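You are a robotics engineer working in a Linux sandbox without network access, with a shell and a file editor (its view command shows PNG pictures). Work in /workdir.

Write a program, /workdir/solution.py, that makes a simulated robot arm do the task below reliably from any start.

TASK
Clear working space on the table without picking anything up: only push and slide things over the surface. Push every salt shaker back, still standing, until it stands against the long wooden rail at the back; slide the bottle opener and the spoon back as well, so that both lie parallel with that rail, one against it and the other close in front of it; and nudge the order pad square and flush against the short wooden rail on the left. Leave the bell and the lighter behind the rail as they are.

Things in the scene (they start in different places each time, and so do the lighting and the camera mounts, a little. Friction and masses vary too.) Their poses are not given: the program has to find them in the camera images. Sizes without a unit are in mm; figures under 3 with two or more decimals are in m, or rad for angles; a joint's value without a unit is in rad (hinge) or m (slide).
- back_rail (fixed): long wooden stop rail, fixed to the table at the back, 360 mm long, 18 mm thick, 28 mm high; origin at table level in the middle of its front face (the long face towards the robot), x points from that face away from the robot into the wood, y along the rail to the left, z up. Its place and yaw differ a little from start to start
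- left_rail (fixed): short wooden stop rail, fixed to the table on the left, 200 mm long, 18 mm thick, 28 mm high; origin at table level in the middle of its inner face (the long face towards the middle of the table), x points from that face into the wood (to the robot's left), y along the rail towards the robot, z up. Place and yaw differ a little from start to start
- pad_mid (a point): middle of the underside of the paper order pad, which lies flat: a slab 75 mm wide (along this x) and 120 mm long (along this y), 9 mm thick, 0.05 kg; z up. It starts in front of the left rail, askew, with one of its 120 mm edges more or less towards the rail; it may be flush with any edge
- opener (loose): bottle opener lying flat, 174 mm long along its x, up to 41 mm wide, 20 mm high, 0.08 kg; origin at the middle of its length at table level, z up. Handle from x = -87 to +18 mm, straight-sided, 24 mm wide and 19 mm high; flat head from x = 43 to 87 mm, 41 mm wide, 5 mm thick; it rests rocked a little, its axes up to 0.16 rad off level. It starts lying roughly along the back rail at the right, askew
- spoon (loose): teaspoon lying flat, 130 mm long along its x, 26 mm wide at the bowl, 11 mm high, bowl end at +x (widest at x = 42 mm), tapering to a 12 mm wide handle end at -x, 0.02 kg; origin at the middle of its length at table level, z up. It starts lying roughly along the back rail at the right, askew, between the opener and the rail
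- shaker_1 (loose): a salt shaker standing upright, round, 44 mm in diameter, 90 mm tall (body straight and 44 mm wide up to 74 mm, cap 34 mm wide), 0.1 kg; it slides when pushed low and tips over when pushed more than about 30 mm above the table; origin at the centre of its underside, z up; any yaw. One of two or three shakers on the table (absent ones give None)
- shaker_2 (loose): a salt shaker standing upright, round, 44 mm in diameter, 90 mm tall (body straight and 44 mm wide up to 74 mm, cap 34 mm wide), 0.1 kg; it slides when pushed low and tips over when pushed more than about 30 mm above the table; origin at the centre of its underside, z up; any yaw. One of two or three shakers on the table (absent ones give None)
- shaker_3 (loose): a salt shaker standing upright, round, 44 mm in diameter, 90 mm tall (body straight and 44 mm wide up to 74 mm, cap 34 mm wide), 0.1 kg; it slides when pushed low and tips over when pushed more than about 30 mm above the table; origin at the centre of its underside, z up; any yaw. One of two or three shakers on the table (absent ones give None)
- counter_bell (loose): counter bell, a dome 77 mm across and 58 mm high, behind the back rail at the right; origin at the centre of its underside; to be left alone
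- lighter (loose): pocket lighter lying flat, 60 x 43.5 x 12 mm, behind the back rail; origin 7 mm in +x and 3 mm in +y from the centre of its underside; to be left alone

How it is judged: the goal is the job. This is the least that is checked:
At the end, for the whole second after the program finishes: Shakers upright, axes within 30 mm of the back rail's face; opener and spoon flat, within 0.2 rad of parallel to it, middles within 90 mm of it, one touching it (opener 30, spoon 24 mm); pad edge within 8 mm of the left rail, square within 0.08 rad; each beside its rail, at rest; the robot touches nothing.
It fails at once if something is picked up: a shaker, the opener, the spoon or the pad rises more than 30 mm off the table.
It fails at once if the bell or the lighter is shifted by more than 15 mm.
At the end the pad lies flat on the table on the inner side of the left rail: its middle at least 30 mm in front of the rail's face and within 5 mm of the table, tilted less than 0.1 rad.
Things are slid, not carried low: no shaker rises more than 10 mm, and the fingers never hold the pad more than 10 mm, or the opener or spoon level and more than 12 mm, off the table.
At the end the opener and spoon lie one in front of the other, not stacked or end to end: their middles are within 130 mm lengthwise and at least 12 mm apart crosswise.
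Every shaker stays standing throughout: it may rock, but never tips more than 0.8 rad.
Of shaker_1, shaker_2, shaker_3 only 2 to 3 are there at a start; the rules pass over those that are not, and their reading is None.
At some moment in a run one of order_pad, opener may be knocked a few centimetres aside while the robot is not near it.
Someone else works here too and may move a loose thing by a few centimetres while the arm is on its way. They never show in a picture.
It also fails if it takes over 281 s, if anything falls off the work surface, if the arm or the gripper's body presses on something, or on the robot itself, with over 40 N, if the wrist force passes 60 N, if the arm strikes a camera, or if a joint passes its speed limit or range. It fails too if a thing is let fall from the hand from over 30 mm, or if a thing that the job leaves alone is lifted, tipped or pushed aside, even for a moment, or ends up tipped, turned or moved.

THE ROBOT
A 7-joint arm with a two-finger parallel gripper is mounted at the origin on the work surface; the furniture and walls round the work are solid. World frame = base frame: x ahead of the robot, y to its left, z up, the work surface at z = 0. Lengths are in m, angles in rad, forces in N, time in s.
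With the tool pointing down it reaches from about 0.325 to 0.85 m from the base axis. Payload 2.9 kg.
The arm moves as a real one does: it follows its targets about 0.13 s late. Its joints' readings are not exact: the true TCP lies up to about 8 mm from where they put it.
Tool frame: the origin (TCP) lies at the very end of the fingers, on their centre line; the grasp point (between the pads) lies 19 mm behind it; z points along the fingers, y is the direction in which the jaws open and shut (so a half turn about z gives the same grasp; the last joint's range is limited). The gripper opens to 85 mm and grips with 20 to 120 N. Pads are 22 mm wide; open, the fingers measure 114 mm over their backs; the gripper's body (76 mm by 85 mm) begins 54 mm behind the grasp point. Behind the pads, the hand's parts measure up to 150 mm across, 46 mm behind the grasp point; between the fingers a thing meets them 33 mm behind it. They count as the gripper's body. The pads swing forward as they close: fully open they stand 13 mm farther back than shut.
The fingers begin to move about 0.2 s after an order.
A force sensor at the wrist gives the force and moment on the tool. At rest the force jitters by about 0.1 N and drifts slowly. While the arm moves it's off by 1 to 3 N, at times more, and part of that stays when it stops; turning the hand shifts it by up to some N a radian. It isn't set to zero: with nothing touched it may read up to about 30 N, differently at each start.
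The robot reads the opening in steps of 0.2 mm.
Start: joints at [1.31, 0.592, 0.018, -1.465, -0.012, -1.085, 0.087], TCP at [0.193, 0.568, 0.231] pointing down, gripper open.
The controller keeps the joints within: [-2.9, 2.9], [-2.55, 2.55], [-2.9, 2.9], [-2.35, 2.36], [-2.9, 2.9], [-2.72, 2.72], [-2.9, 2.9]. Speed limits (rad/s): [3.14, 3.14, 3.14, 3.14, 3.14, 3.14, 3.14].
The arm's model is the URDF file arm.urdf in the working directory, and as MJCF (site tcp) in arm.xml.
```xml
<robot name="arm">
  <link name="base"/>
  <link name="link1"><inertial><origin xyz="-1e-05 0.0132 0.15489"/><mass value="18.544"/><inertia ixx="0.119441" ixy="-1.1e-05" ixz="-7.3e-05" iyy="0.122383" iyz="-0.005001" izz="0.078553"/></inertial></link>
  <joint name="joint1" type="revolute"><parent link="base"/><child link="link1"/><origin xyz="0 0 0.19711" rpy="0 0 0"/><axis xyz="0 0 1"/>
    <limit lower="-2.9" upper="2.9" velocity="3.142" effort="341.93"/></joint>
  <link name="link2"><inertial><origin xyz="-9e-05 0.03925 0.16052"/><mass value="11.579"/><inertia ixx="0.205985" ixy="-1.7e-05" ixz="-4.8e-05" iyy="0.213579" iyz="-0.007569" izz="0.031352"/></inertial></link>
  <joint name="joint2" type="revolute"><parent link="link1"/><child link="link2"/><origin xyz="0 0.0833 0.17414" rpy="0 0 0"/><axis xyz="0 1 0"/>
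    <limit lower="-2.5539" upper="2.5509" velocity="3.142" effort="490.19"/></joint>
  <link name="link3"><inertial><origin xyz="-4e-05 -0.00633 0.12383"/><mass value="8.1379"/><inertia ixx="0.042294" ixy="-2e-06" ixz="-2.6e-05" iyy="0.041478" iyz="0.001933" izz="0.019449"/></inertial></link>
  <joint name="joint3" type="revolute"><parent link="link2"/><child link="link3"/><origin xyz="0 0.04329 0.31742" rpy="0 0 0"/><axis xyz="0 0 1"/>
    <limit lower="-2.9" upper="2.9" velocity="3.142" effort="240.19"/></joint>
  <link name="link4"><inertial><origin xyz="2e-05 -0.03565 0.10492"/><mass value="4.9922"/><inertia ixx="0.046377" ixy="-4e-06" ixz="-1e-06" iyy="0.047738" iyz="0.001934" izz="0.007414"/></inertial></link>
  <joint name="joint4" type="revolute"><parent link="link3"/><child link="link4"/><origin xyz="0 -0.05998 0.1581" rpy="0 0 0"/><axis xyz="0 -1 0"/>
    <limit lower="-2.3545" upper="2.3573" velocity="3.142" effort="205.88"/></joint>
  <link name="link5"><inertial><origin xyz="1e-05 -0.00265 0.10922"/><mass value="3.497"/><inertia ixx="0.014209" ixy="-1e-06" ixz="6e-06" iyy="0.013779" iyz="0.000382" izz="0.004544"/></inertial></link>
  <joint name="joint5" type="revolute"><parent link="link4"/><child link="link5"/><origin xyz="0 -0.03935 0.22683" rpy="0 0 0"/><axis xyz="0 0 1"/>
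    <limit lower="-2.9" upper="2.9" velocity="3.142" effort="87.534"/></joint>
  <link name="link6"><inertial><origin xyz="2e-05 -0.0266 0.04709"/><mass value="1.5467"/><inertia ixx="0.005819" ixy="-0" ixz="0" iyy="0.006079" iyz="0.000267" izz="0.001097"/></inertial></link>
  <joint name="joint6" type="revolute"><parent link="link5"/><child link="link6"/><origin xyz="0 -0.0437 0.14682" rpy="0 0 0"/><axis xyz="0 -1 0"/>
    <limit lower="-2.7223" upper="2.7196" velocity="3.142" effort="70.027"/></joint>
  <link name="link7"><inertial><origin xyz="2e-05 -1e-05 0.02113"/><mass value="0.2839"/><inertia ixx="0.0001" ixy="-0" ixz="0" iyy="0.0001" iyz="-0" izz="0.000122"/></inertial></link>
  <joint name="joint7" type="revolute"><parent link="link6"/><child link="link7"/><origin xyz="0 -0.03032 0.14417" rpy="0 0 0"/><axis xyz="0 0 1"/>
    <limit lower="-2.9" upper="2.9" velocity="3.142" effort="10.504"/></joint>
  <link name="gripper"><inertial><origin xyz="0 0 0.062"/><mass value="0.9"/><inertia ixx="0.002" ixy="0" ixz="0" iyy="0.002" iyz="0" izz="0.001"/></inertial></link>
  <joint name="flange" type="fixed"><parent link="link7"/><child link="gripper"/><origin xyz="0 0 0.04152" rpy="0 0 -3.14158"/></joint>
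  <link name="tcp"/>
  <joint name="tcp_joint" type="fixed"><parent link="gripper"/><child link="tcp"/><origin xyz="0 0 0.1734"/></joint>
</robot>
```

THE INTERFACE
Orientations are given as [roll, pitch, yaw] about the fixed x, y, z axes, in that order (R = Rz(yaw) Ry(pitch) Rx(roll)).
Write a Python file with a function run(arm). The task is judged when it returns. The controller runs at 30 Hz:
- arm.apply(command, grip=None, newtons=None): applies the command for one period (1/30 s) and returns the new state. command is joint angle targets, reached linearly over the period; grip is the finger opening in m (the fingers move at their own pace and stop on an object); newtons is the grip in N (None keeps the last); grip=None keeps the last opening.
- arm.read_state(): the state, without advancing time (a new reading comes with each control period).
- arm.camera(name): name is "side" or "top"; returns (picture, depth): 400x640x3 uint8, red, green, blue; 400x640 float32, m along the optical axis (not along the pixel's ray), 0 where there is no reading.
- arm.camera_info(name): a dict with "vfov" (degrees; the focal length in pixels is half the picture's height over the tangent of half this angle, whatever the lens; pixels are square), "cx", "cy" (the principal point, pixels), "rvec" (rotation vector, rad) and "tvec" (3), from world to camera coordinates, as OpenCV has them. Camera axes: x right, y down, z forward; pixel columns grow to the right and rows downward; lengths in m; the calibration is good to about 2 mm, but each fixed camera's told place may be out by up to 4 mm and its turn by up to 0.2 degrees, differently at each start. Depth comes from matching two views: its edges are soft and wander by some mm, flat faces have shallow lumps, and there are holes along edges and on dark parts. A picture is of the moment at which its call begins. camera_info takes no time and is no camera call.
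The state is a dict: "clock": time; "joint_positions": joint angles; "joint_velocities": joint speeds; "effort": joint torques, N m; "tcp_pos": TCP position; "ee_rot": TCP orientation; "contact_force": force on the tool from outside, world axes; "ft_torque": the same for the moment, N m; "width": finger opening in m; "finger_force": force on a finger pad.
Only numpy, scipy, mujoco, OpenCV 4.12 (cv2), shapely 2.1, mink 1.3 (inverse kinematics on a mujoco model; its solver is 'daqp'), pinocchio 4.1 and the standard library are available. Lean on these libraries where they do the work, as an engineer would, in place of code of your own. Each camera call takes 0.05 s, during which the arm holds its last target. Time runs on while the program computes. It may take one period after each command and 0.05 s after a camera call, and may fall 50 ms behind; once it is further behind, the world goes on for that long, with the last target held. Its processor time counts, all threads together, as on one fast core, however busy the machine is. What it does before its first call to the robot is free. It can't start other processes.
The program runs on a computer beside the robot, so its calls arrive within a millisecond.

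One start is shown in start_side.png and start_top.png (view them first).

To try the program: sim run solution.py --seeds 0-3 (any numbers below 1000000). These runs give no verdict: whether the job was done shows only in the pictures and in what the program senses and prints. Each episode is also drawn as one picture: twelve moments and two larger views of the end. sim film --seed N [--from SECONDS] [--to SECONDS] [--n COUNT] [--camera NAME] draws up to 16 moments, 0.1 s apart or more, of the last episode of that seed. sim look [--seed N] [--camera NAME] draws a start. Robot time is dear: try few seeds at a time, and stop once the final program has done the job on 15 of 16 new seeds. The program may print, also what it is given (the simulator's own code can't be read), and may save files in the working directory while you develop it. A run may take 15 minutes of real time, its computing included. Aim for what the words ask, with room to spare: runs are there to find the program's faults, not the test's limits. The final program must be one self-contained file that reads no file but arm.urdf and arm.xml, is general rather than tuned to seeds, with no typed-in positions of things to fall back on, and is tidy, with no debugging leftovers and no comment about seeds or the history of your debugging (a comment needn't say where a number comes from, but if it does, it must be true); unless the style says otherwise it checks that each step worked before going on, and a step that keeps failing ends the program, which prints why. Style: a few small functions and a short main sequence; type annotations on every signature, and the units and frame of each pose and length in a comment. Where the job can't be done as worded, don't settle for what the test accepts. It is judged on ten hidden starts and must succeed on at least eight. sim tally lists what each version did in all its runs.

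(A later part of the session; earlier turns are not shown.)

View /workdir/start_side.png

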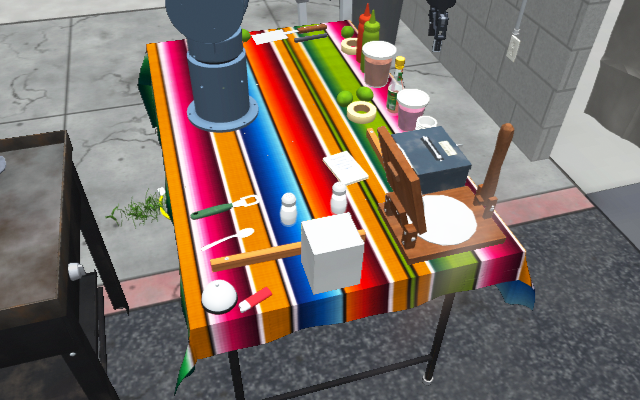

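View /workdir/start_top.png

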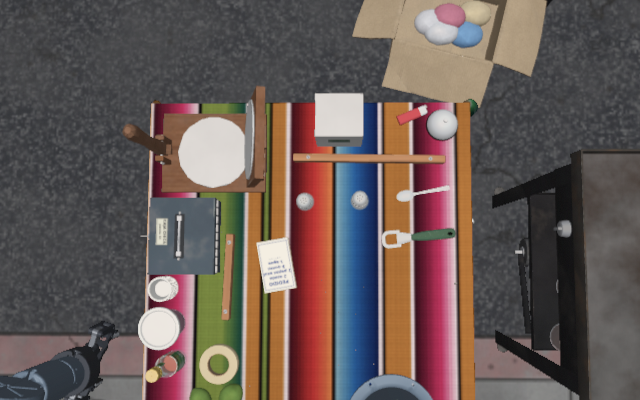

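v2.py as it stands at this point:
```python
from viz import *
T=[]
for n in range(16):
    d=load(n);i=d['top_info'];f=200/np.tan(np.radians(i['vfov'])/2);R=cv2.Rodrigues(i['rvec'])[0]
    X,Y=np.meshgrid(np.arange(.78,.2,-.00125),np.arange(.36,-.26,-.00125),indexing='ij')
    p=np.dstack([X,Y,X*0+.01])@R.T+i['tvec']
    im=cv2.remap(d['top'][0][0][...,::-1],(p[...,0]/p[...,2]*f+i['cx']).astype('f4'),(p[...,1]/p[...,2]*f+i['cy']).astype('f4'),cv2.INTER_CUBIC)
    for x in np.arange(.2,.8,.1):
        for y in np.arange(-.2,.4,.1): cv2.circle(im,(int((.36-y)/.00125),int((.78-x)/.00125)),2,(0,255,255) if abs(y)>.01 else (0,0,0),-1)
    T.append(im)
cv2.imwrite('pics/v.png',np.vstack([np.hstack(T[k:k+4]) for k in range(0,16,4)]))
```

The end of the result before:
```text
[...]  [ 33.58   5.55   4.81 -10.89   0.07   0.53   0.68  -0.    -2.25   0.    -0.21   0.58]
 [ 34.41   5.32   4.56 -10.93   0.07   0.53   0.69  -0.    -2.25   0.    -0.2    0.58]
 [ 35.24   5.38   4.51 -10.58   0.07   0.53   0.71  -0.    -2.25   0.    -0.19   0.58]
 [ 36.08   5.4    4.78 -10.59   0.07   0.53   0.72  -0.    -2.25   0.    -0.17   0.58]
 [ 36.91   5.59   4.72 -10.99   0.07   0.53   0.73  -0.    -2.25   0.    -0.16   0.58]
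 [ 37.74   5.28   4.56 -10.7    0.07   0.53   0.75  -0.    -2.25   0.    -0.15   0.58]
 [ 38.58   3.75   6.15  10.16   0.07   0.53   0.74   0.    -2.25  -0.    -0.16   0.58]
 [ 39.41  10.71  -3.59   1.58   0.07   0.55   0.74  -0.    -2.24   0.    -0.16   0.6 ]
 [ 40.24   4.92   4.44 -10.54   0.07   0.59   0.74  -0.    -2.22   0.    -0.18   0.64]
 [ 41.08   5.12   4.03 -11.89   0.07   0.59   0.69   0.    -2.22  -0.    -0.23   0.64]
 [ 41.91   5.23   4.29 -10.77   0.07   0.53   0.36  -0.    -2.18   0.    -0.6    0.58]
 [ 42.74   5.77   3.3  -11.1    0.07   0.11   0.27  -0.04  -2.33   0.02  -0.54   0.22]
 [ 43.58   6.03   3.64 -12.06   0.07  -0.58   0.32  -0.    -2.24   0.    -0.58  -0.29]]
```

```bash
cd /workdir; python - <<'E'
import numpy as np
np.set_printoptions(suppress=True,linewidth=200,precision=2)
L=np.load('log.npy')
for a,b,k in (9.8,12.9,2),(13.8,14.6,2),(24.6,26.2,1),(27.5,28.3,2),(38.2,40,2):
    print()
    for r in L[(L[:,1]>a)&(L[:,1]<b)][::k]: print(round(r[1],2),r[2:5]*1000,(r[5:8]-r[2:5])*1000,r[8:11]-[5.3,4.6,-10.9],(r[12:]*1000).round(1)[[0,1,3,5]])
E
```

View /workdir/pics/park.png

View /workdir/pics/film_45_0.png

```text

9.81 [ 601.   -113.63   24.67] [-0.3  -0.59  1.29] [-3.79  4.85 17.65] [ -110.3   891.1 -1552.9  -697.5]
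9.88 [ 601.   -113.63   24.71] [-0.3  -0.58  1.25] [-3.78  4.52 17.47] [ -110.3   891.1 -1552.9  -697.6]
9.94 [ 601.   -113.63   25.57] [-0.3  -0.59  0.39] [-3.74  4.79 17.49] [ -110.3   889.7 -1552.9  -699. ]
10.01 [ 601.   -113.63   28.09] [-0.3  -0.59 -2.13] [-3.8   4.59 17.53] [ -110.3   885.6 -1552.7  -703.3]
10.07 [ 601.   -113.63   32.23] [-0.3  -0.59 -6.28] [-3.86  4.66 17.67] [ -110.3   879.  -1552.2  -710.3]
10.14 [ 601.   -113.63   37.33] [ -0.3   -0.59 -11.38] [-3.83  4.69 17.56] [ -110.3   870.9 -1551.6  -719.1]
10.21 [ 601.   -113.63   42.44] [ -0.31  -0.55 -16.33] [-1.4   1.58  0.76] [ -110.3   862.8 -1550.8  -728. ]
10.28 [ 601.   -113.63   46.58] [ -1.4   -0.82 -18.06] [-0.99 -0.58 -1.23] [ -110.3   856.4 -1550.   -735.2]
10.34 [ 601.   -113.63   49.1 ] [ -2.66  -0.65 -14.75] [-0.25 -0.49 -1.05] [ -110.3   852.4 -1549.5  -739.6]
10.41 [ 601.   -113.63   49.96] [-2.59 -0.51 -9.33] [-1.34  0.78  0.34] [ -110.3   851.1 -1549.4  -741.1]
10.48 [ 600.94 -113.61   50.  ] [-1.48 -1.01 -4.09] [ 0.69 -0.13  0.92] [ -110.3   850.9 -1549.6  -741.1]
10.54 [ 599.64 -113.03   50.  ] [ 0.15 -1.45 -1.5 ] [ 0.54 -0.29  0.49] [ -109.6   849.  -1554.3  -738.3]
10.61 [ 595.84 -111.35   50.  ] [ 3.91 -3.01 -0.89] [-0.03 -0.2  -0.33] [ -107.5   843.3 -1568.2  -730.2]
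10.68 [ 589.59 -108.58   50.  ] [10.11 -5.94 -0.23] [ 1.93 -0.62  0.56] [ -104.    834.  -1590.7  -716.9]
10.74 [ 581.89 -105.17   50.  ] [11.61 -8.46 -0.06] [ 0.96 -1.94  1.05] [  -99.6   822.7 -1618.2  -700.7]
10.81 [ 574.19 -101.76   50.  ] [11.29 -8.81 -0.85] [-0.66 -1.78 -0.59] [  -95.1   811.7 -1645.3  -684.6]
10.88 [567.95 -98.99  50.  ] [10.34 -7.72 -0.48] [-0.38 -0.69 -0.23] [  -91.4   802.9 -1667.   -671.7]
10.94 [564.15 -97.31  50.  ] [ 7.11 -6.22  0.35] [ 0.2  -0.72 -0.63] [  -89.    797.6 -1680.1  -663.9]
11.01 [562.85 -96.73  50.  ] [ 2.99 -4.08  1.1 ] [-0.63 -0.11 -0.12] [  -88.2   795.8 -1684.5  -661.3]
11.08 [562.79 -96.71  49.95] [ 0.54 -2.35  1.64] [-0.46  0.18 -0.68] [  -88.2   795.8 -1684.7  -661.1]
11.14 [562.79 -96.71  48.94] [-0.07 -1.48  2.59] [-0.67  0.02  0.07] [  -88.2   797.5 -1685.   -659.1]
11.21 [562.79 -96.71  45.95] [ 0.12 -1.18  5.03] [-0.39  0.41 -0.78] [  -88.2   802.5 -1685.6  -653.5]
11.28 [562.79 -96.71  41.05] [ 1.33 -1.2   9.93] [-0.67 -0.04  0.32] [  -88.2   810.8 -1686.4  -644.4]
11.34 [562.79 -96.71  35.  ] [ 3.43 -1.29 15.64] [-0.27 -0.08  0.56] [  -88.2   821.  -1687.3  -633.2]
11.41 [562.79 -96.71  28.95] [ 4.64 -1.19 18.03] [ 1.01 -1.24 -0.01] [  -88.2   831.4 -1688.   -622.2]
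11.48 [562.79 -96.71  24.05] [ 3.4  -0.87 15.41] [ 0.38 -0.26 -2.05] [  -88.2   839.9 -1688.4  -613.3]
11.54 [562.79 -96.71  21.06] [ 1.36 -0.66 10.02] [ 0.02 -1.2  -1.72] [  -88.2   845.1 -1688.6  -608. ]
11.61 [562.79 -96.71  20.05] [-0.53 -0.43  3.95] [-0.75 -0.56 -0.71] [  -88.2   846.8 -1688.6  -606.2]
11.68 [562.79 -96.71  20.  ] [-1.52 -0.33 -0.14] [-0.27 -0.55 -0.38] [  -88.2   846.9 -1688.6  -606.1]
11.74 [562.79 -96.71  20.  ] [-1.43 -0.38 -1.26] [ 0.2  -0.55 -0.52] [  -88.2   846.9 -1688.6  -606.1]
11.81 [562.79 -96.71  20.  ] [-0.73 -0.49 -0.76] [-0.01 -0.25  0.38] [  -88.2   846.9 -1688.6  -606.1]
11.88 [562.79 -96.71  20.  ] [-0.77 -0.44 -0.96] [-0.25 -0.33 -0.38] [  -88.2   846.9 -1688.6  -606.1]
11.94 [562.79 -96.71  20.  ] [-0.88 -0.45 -1.04] [ 0.39 -0.06 -0.39] [  -88.2   846.9 -1688.6  -606.1]
12.01 [562.79 -96.71  20.  ] [-0.63 -0.49 -0.81] [ 0.24 -0.18 -0.15] [  -88.2   846.9 -1688.6  -606.1]
12.08 [562.79 -96.71  20.  ] [-0.86 -0.43 -1.03] [ 0.08  0.15 -0.47] [  -88.2   846.9 -1688.6  -606.1]
12.14 [562.79 -96.71  20.  ] [-0.75 -0.5  -0.91] [ 0.25 -0.09 -0.22] [  -88.2   846.9 -1688.6  -606.1]
12.21 [563.46 -96.74  20.  ] [-1.4  -0.42 -0.92] [ 0.07 -0.16 -0.04] [  -88.1   847.7 -1686.5  -607.4]
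12.28 [564.12 -96.77  20.  ] [-2.15 -0.38 -0.99] [-0.    0.13 -0.29] [  -88.1   848.5 -1684.3  -608.8]
12.34 [564.79 -96.81  20.  ] [-2.72 -0.39 -0.9 ] [ 0.13  0.07 -0.07] [  -88.1   849.3 -1682.2  -610.1]
12.41 [565.46 -96.84  20.  ] [-3.45 -0.3  -0.96] [-0.17  0.22 -0.24] [  -88.    850.1 -1680.   -611.4]
12.48 [566.12 -96.87  20.  ] [-4.11 -0.26 -0.94] [-0.26 -0.09  0.06] [  -88.    850.9 -1677.9  -612.8]
12.54 [566.79 -96.91  20.  ] [-3.89  0.33 -0.74] [-0.6   0.89 -0.13] [  -87.9   851.7 -1675.7  -614.1]
12.61 [567.45 -96.94  20.  ] [-1.51  0.25  0.25] [-0.48  1.14 -0.01] [  -87.9   852.5 -1673.6  -615.5]
12.68 [568.12 -96.97  20.  ] [ 0.76 -0.12  1.28] [-0.1  -0.38 -0.22] [  -87.8   853.4 -1671.4  -616.8]
12.74 [568.79 -97.01  20.  ] [ 1.27 -0.06  1.88] [ 0.04 -0.04  0.15] [  -87.8   854.2 -1669.3  -618.2]
12.81 [569.45 -97.04  20.  ] [ 0.58 -0.08  1.93] [-0.05  0.33  0.16] [  -87.8   855.  -1667.1  -619.5]
12.88 [570.12 -97.07  20.  ] [-0.16 -0.07  1.16] [-0.32  0.11 -0.21] [  -87.7   855.8 -1664.9  -620.9]

13.81 [575.78 -97.35  20.  ] [-2.33 -0.12 -0.18] [-7.73  1.63  6.66] [  -87.3   862.8 -1646.5  -632.3]
13.88 [575.76 -97.35  20.  ] [-2.3  -0.12 -0.18] [-7.66  1.68  6.8 ] [  -87.3   862.8 -1646.5  -632.3]
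13.94 [575.32 -97.33  20.  ] [-1.86 -0.15 -0.18] [-7.68  1.64  6.77] [  -87.4   862.2 -1648.   -631.4]
14.01 [574.02 -97.27  20.  ] [-0.57 -0.21 -0.18] [-7.68  1.7   6.72] [  -87.5   860.6 -1652.2  -628.8]
14.08 [571.9  -97.16  20.  ] [ 1.55 -0.32 -0.18] [-7.59  1.65  6.72] [  -87.6   858.  -1659.1  -624.5]
14.14 [569.29 -97.03  20.  ] [ 4.17 -0.45 -0.18] [-7.59  1.68  6.65] [  -87.8   854.8 -1667.6  -619.2]
14.21 [566.67 -96.9   20.  ] [ 6.58 -0.58 -0.48] [ 0.8  -0.32  0.5 ] [  -87.9   851.6 -1676.1  -613.9]
14.28 [564.55 -96.79  20.  ] [ 4.78 -0.22 -2.21] [-0.23 -0.59 -0.01] [  -88.1   849.  -1683.   -609.6]
14.34 [563.25 -96.73  20.  ] [ 1.86  0.14 -4.53] [ 0.24  0.19 -0.58] [  -88.2   847.5 -1687.1  -607. ]
14.41 [562.81 -96.71  20.  ] [-0.93  0.28 -4.65] [-0.08 -0.38 -0.62] [  -88.2   846.9 -1688.5  -606.1]
14.48 [562.79 -96.71  20.05] [-1.4   0.38 -3.2 ] [-0.27  0.1  -0.05] [  -88.2   846.8 -1688.6  -606.2]
14.54 [562.79 -96.71  21.11] [-0.59  0.26 -2.59] [ 0.14 -0.2  -0.08] [  -88.2   845.  -1688.6  -608.1]

24.61 [370. -60.  -9.] [-0.03 -0.18  0.76] [0.27 0.14 0.28] [  -35.7   746.  -2263.6  -132. ]
24.64 [370.  -60.   -9.2] [-0.05 -0.18  0.76] [0.03 0.37 0.  ] [  -35.7   746.5 -2263.6  -131.5]
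24.68 [370.  -60.   -9.4] [-0.05 -0.19  0.77] [-0.14  0.88  5.97] [  -35.7   747.  -2263.6  -131. ]
24.71 [370.  -60.   -9.4] [-0.05 -0.21  0.74] [-1.06  2.   10.87] [  -35.7   747.  -2263.6  -131. ]
24.74 [370.  -60.   -9.4] [-0.06 -0.2   0.69] [-1.33  2.22 16.48] [  -35.7   747.  -2263.6  -131. ]
24.78 [370.  -60.   -9.4] [-0.04 -0.22  0.66] [-1.92  3.69 22.58] [  -35.7   747.  -2263.6  -131. ]
24.81 [370.  -60.   -9.4] [-0.05 -0.22  0.66] [-1.91  3.99 22.74] [  -35.7   747.  -2263.6  -131. ]
24.84 [370.  -60.   -9.4] [-0.05 -0.22  0.65] [-1.84  3.78 23.9 ] [  -35.7   747.  -2263.6  -131. ]
24.88 [370.  -60.   -9.4] [-0.05 -0.22  0.65] [-1.98  4.   23.1 ] [  -35.7   747.  -2263.6  -131. ]
24.91 [370.  -60.   -9.4] [-0.05 -0.23  0.65] [-2.18  4.04 23.87] [  -35.7   747.  -2263.6  -131. ]
24.94 [370.  -60.   -9.4] [-0.05 -0.22  0.65] [-2.    3.83 23.18] [  -35.7   747.  -2263.6  -131. ]
24.98 [370.  -60.   -9.4] [-0.04 -0.22  0.66] [-2.05  3.92 23.69] [  -35.7   747.  -2263.6  -131. ]
25.01 [370.  -60.   -9.4] [-0.05 -0.22  0.65] [-2.21  3.97 23.59] [  -35.7   747.  -2263.6  -131. ]
25.04 [370.  -60.   -9.4] [-0.05 -0.22  0.65] [-2.11  3.82 23.56] [  -35.7   747.  -2263.6  -131. ]
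25.08 [370.  -60.   -9.4] [-0.05 -0.22  0.65] [-2.1   3.92 23.63] [  -35.7   747.  -2263.6  -131. ]
25.11 [370.   -60.    -9.38] [-0.04 -0.22  0.63] [-2.15  3.94 23.47] [  -35.7   747.  -2263.6  -131. ]
25.14 [370.   -60.    -9.26] [-0.05 -0.22  0.51] [-2.12  3.84 23.58] [  -35.7   746.7 -2263.6  -131.3]
25.18 [370.   -60.    -8.99] [-0.05 -0.22  0.24] [-2.14  3.91 23.6 ] [  -35.7   745.9 -2263.6  -132. ]
25.21 [370.   -60.    -8.56] [-0.04 -0.22 -0.18] [-2.12  4.   23.68] [  -35.7   744.8 -2263.7  -133.1]
25.24 [370.   -60.    -8.01] [-0.05 -0.23 -0.73] [-2.12  3.89 23.63] [  -35.7   743.3 -2263.8  -134.5]
25.28 [370.  -60.   -7.4] [-0.06 -0.22 -1.35] [-2.13  3.97 23.63] [  -35.7   741.6 -2263.9  -136.1]
25.31 [370.   -60.    -6.79] [-0.05 -0.22 -1.96] [-2.08  3.92 23.67] [  -35.7   740.  -2264.   -137.7]
25.34 [370.   -60.    -6.24] [-0.05 -0.22 -2.51] [-2.13  3.98 23.57] [  -35.7   738.5 -2264.   -139.1]
25.38 [370.   -60.    -5.81] [-0.04 -0.22 -2.93] [-2.09  3.94 23.59] [  -35.7   737.3 -2264.1  -140.2]
25.41 [370.   -60.    -5.54] [-0.04 -0.22 -3.2 ] [-2.14  4.05 23.53] [  -35.7   736.6 -2264.1  -140.9]
25.44 [370.   -60.    -5.42] [-0.05 -0.22 -3.33] [-2.14  3.96 23.54] [  -35.7   736.3 -2264.1  -141.2]
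25.48 [370.  -60.   -5.4] [-0.05 -0.22 -3.35] [-2.07  4.02 23.52] [  -35.7   736.2 -2264.1  -141.2]
25.51 [370.  -60.   -5.4] [-0.05 -0.22 -3.35] [-2.08  3.89 23.6 ] [  -35.7   736.2 -2264.1  -141.2]
25.54 [370.  -60.   -5.4] [-0.04 -0.22 -3.35] [-2.11  3.95 23.59] [  -35.7   736.2 -2264.1  -141.2]
25.58 [370.  -60.   -5.4] [-0.05 -0.22 -3.35] [-2.13  3.97 23.6 ] [  -35.7   736.2 -2264.1  -141.2]
25.61 [370.  -60.   -5.4] [-0.05 -0.22 -3.35] [-2.06  3.93 23.55] [  -35.7   736.2 -2264.1  -141.2]
25.64 [370.  -60.   -5.4] [-0.04 -0.22 -3.35] [-2.14  4.02 23.49] [  -35.7   736.2 -2264.1  -141.2]
25.68 [370.  -60.   -5.4] [-0.04 -0.22 -3.34] [-2.11  3.94 23.56] [  -35.7   736.2 -2264.1  -141.2]
25.71 [370.  -60.   -5.4] [-0.05 -0.22 -3.35] [-2.21  3.92 23.5 ] [  -35.7   736.2 -2264.1  -141.2]
25.74 [370.  -60.   -5.4] [-0.05 -0.23 -3.35] [-2.03  3.99 23.58] [  -35.7   736.2 -2264.1  -141.2]
25.78 [370.  -60.   -5.4] [-0.05 -0.22 -3.35] [-2.07  4.01 23.57] [  -35.7   736.2 -2264.1  -141.2]
25.81 [370.  -60.   -5.4] [-0.05 -0.22 -3.35] [-2.09  3.95 23.56] [  -35.7   736.2 -2264.1  -141.2]
25.84 [370.  -59.3  -5.4] [-0.05 -0.92 -3.35] [-2.16  3.96 23.59] [  -33.8   736.2 -2264.4  -141. ]
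25.88 [370.  -58.6  -5.4] [-0.05 -1.62 -3.35] [-2.13  4.05 23.64] [  -31.9   736.1 -2264.7  -140.7]
25.91 [370.  -57.9  -5.4] [-0.04 -2.3  -3.34] [-2.07  2.99 23.01] [  -30.    736.1 -2265.   -140.5]
25.94 [370.  -57.2  -5.4] [-0.04 -2.93 -3.33] [-1.72 -1.96 19.75] [  -28.1   736.  -2265.3  -140.2]
25.98 [370.  -56.5  -5.4] [-0.04 -3.55 -3.31] [-1.78 -7.18 16.42] [  -26.3   736.  -2265.6  -140. ]
26.01 [370.  -55.8  -5.4] [-0.03 -4.12 -3.3 ] [ -1.5  -10.83  14.56] [  -24.4   736.  -2265.9  -139.7]
26.04 [370.  -55.1  -5.4] [ 0.01 -4.36 -3.31] [ -1.6  -11.82  14.62] [  -22.5   735.9 -2266.2  -139.5]
26.08 [370.  -54.4  -5.4] [ 0.13 -4.32 -3.3 ] [ -1.54 -11.08  14.71] [  -20.6   735.9 -2266.5  -139.2]
26.11 [370.  -53.7  -5.4] [ 0.25 -4.26 -3.3 ] [ -1.02 -11.05  14.75] [  -18.7   735.8 -2266.7  -139. ]
26.14 [370.  -53.   -5.4] [ 0.35 -4.31 -3.31] [ -0.89 -10.85  13.81] [  -16.8   735.8 -2267.   -138.8]
26.18 [370.  -52.3  -5.4] [ 0.44 -4.36 -3.31] [ -1.29 -10.84  14.02] [  -14.9   735.8 -2267.3  -138.5]

27.51 [370.  -28.5  -5.4] [ 3.51 -1.52 -3.3 ] [ -0.44 -10.87  14.58] [   49.5   734.8 -2274.4  -132.4]
27.58 [370.  -28.5  -5.4] [ 3.51 -1.4  -3.31] [ -0.67 -10.99  16.  ] [   49.5   734.8 -2274.4  -132.4]
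27.64 [370.  -28.5  -5.4] [ 3.52 -1.42 -3.3 ] [ -0.9  -10.45  14.9 ] [   49.5   734.8 -2274.4  -132.4]
27.71 [370.   -28.58  -4.98] [ 3.52 -1.33 -3.72] [ -0.81 -10.72  14.49] [   49.2   733.7 -2274.4  -133.5]
27.78 [370.   -29.11  -2.41] [ 3.52 -0.82 -6.28] [ -0.79 -10.53  14.48] [   47.8   726.7 -2274.6  -140.3]
27.84 [370.   -30.32   3.6 ] [  3.73   1.31 -12.11] [-0.83 -0.89  0.57] [   44.5   710.3 -2274.9  -156.4]
27.91 [370.   -32.34  13.54] [  5.13   4.   -19.75] [ 1.78 -0.34 -1.52] [   39.    683.3 -2274.7  -183.6]
27.98 [370.   -35.11  27.21] [  3.29   6.14 -26.89] [ 0.41 -0.59 -1.99] [   31.5   646.5 -2273.1  -221.9]
28.04 [370.   -38.5   43.93] [  1.87   8.56 -32.66] [0.31 0.29 0.31] [   22.3   602.2 -2269.3  -270.1]
28.11 [370.   -42.29  62.62] [  1.65   9.53 -37.08] [ 0.56 -0.06 -1.01] [   12.1   553.6 -2262.6  -325.4]
28.18 [370.   -46.21  81.98] [ -0.77  10.1  -39.63] [ 1.23  0.87 -1.43] [    1.5   504.6 -2252.8  -384.1]
28.24 [370.   -50.   100.67] [ -3.6    9.95 -39.79] [-2.64 -0.44 -2.26] [   -8.8   459.  -2240.9  -441.7]

38.21 [350.  150.   -9.2] [-0.32 -0.8   0.58] [-1.58  1.55 21.04] [  528.    748.8 -2247.2  -145.6]
38.28 [350.   150.    -9.18] [-0.33 -0.8   0.56] [-1.66  1.58 20.92] [  528.    748.7 -2247.3  -145.6]
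38.34 [350.   150.    -8.79] [-0.32 -0.79  0.17] [-1.57  1.48 21.08] [  528.    747.6 -2247.3  -146.6]
38.41 [350.   150.    -7.81] [-0.32 -0.8  -0.8 ] [-1.56  1.48 21.05] [  528.    745.1 -2247.5  -149.1]
38.48 [350.   150.    -6.59] [-0.33 -0.8  -2.03] [-1.55  1.53 21.06] [  528.    741.8 -2247.6  -152.2]
38.54 [350.   150.    -5.61] [-0.32 -0.8  -3.  ] [-1.52  1.52 20.98] [  528.    739.2 -2247.8  -154.6]
38.61 [350.   150.    -5.22] [-0.33 -0.8  -3.4 ] [-1.59  1.56 21.02] [  528.    738.1 -2247.8  -155.6]
38.67 [350.  150.   -5.2] [-0.33 -0.8  -3.42] [-1.59  1.58 21.  ] [  528.    738.1 -2247.8  -155.7]
38.74 [350.  150.   -5.2] [-0.33 -0.81 -3.42] [-1.66  1.59 20.99] [  528.    738.1 -2247.8  -155.7]
38.81 [350.  150.   -5.2] [-0.33 -0.8  -3.42] [-1.62  1.61 21.04] [  528.    738.1 -2247.8  -155.7]
38.88 [350.  150.   -5.2] [-0.33 -0.8  -3.41] [-1.59  1.61 20.98] [  528.    738.1 -2247.8  -155.7]
38.94 [350.  150.   -5.2] [-0.33 -0.81 -3.41] [-1.47  1.65 20.93] [  528.    738.1 -2247.8  -155.7]
39.01 [350.  150.7  -5.2] [-0.32 -1.5  -3.42] [-1.55  1.51 21.03] [  529.6   738.2 -2247.   -156.3]
39.08 [350.  152.1  -5.2] [-0.32 -2.89 -3.41] [-1.5   1.56 20.97] [  532.8   738.4 -2245.5  -157.6]
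39.14 [350.  153.5  -5.2] [-0.28 -4.3  -3.41] [-1.24  1.41 20.53] [  536.    738.7 -2244.   -158.9]
39.21 [350.  154.9  -5.2] [-0.23 -5.65 -3.4 ] [ 0.09 -0.37 19.62] [  539.1   738.9 -2242.4  -160.3]
39.28 [350.  156.3  -5.2] [-0.32 -6.84 -3.35] [ 5.18 -7.86 14.14] [  542.3   739.2 -2240.9  -161.6]
39.34 [350.  157.7  -5.2] [-0.65 -7.69 -3.36] [  6.51 -10.63  15.5 ] [  545.4   739.4 -2239.3  -162.9]
39.41 [350.  159.1  -5.2] [-1.38 -7.96 -3.35] [ 5.41 -8.19 12.48] [  548.6   739.7 -2237.7  -164.2]
39.48 [350.  160.5  -5.2] [-1.99 -8.32 -3.37] [ 2.17 -6.7  12.48] [  551.7   739.9 -2236.1  -165.6]
39.54 [350.  161.9  -5.2] [-2.42 -8.32 -3.36] [ 2.41 -7.09 11.08] [  554.8   740.2 -2234.5  -166.9]
39.61 [350.  163.3  -5.2] [-2.69 -8.34 -3.35] [ 1.67 -5.75  9.45] [  557.9   740.5 -2232.8  -168.3]
39.67 [350.  164.7  -5.2] [-2.82 -8.27 -3.33] [ 0.42 -5.35  7.36] [  561.    740.7 -2231.2  -169.7]
39.74 [350.  166.1  -5.2] [-2.78 -8.03 -3.3 ] [-0.33 -4.35  4.83] [  564.1   741.  -2229.6  -171. ]
39.81 [350.  167.5  -5.2] [-2.55 -7.66 -3.25] [-1.17 -2.88  2.23] [  567.2   741.3 -2227.9  -172.4]
39.88 [350.  168.9  -5.2] [-2.16 -6.75 -3.14] [ 0.47 -0.33 -0.38] [  570.2   741.5 -2226.2  -173.8]
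39.94 [350.  170.3  -5.2] [-1.72 -5.8  -2.87] [ 0.54 -0.01 -0.35] [  573.3   741.8 -2224.5  -175.2]
```

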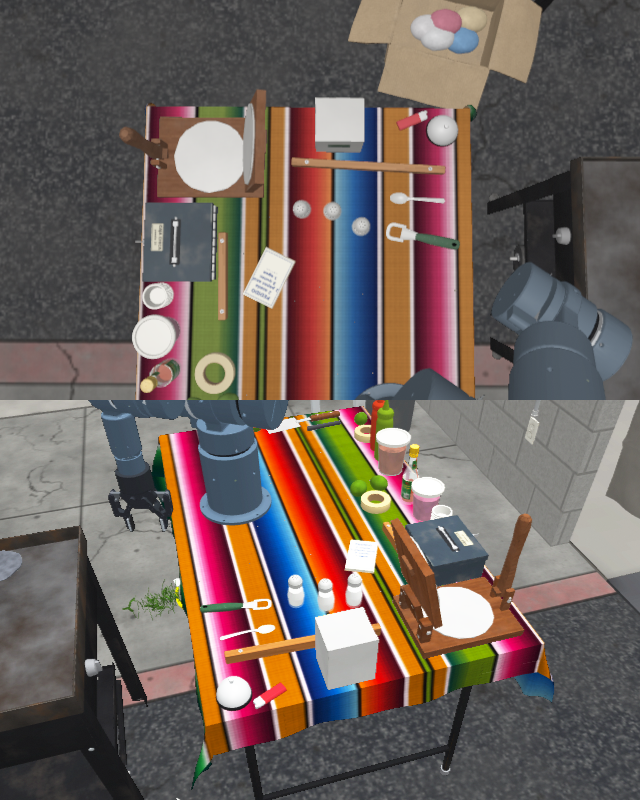

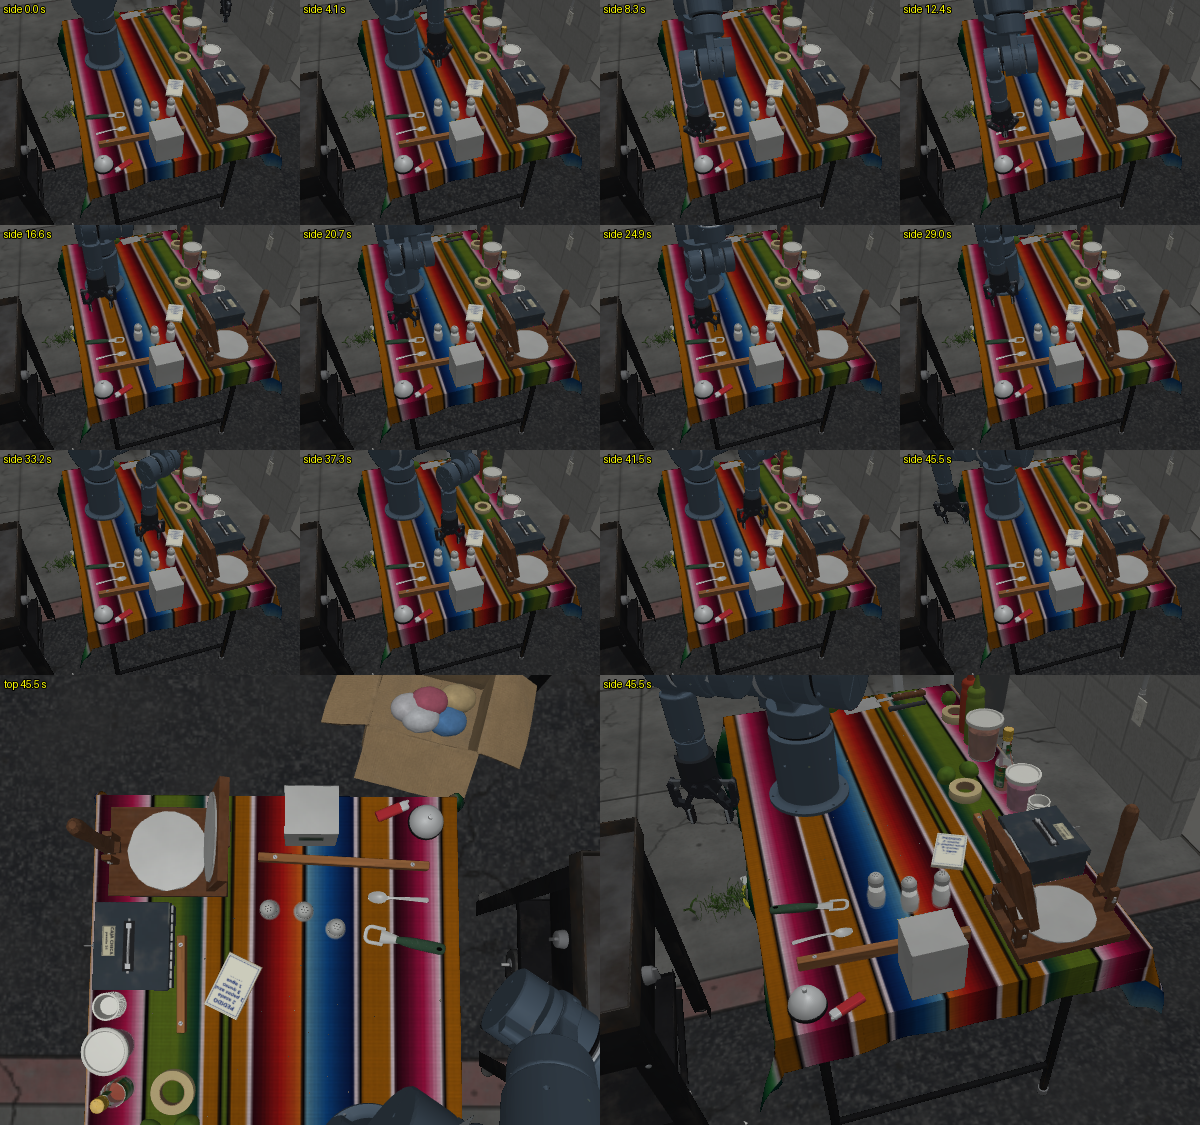

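```bash
cd /workdir; cat > exp2.py <<'E'
import numpy as np
def run(arm):
    s=arm.read_state();q=np.array(s['joint_positions']);L=[]
    q=q.copy()
    def go(v,n):
        nonlocal q
        for i in range(n):
            q=q+v/30;s=arm.apply(q);L.append(np.r_[q,s['joint_positions'],s['effort']])
    go(0,10);go(-.04,45);go(.04,45);go(-.01,75);go(0,20);go(.01,75);go(0,10);go(-.15,15);go(0,20);go(.15,15);go(0,30)
    np.save('log2.npy',L)
E
sim run exp2.py --seeds 1 >/dev/null; cat > plot.py <<'E'
import numpy as np,cv2
def plot(rows,fn='pics/v.png',W=1500,H=190):
    out=[]
    for title,ys in rows:
        im=np.full((H,W,3),255,'u1');lo=min(np.min(y) for y in ys);hi=max(np.max(y) for y in ys)+1e-9
        Y=lambda y:H-8-(y-lo)/(hi-lo)*(H-16)
        cv2.line(im,(0,int(Y(0))),(W,int(Y(0))),(200,200,200))
        for y,c in zip(ys,[(255,0,0),(0,0,255),(0,150,0),(0,0,0)]):
            cv2.polylines(im,[np.c_[np.linspace(0,W,len(y)),Y(y)].astype('i4')],False,c,1,cv2.LINE_AA)
        cv2.putText(im,f'{title} [{lo:.2f},{hi:.2f}]',(5,15),0,.5,(0,0,0));im[-1]=0;out.append(im)
    cv2.imwrite(fn,np.vstack(out))
E
python - <<'E'
from plot import *
L=np.load('log2.npy');R=[]
for j in 0,1,3,5:
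    R+=[(f'q{j+1} cmd(3 ticks ago)-meas mrad',[(L[:-3,j]-L[3:,7+j])*1e3]),(f'effort{j+1}',[L[3:,14+j]-L[3,14+j]])]
plot([('q',[L[3:,1],L[3:,8]])]+R)
E
```

View /workdir/pics/v.png

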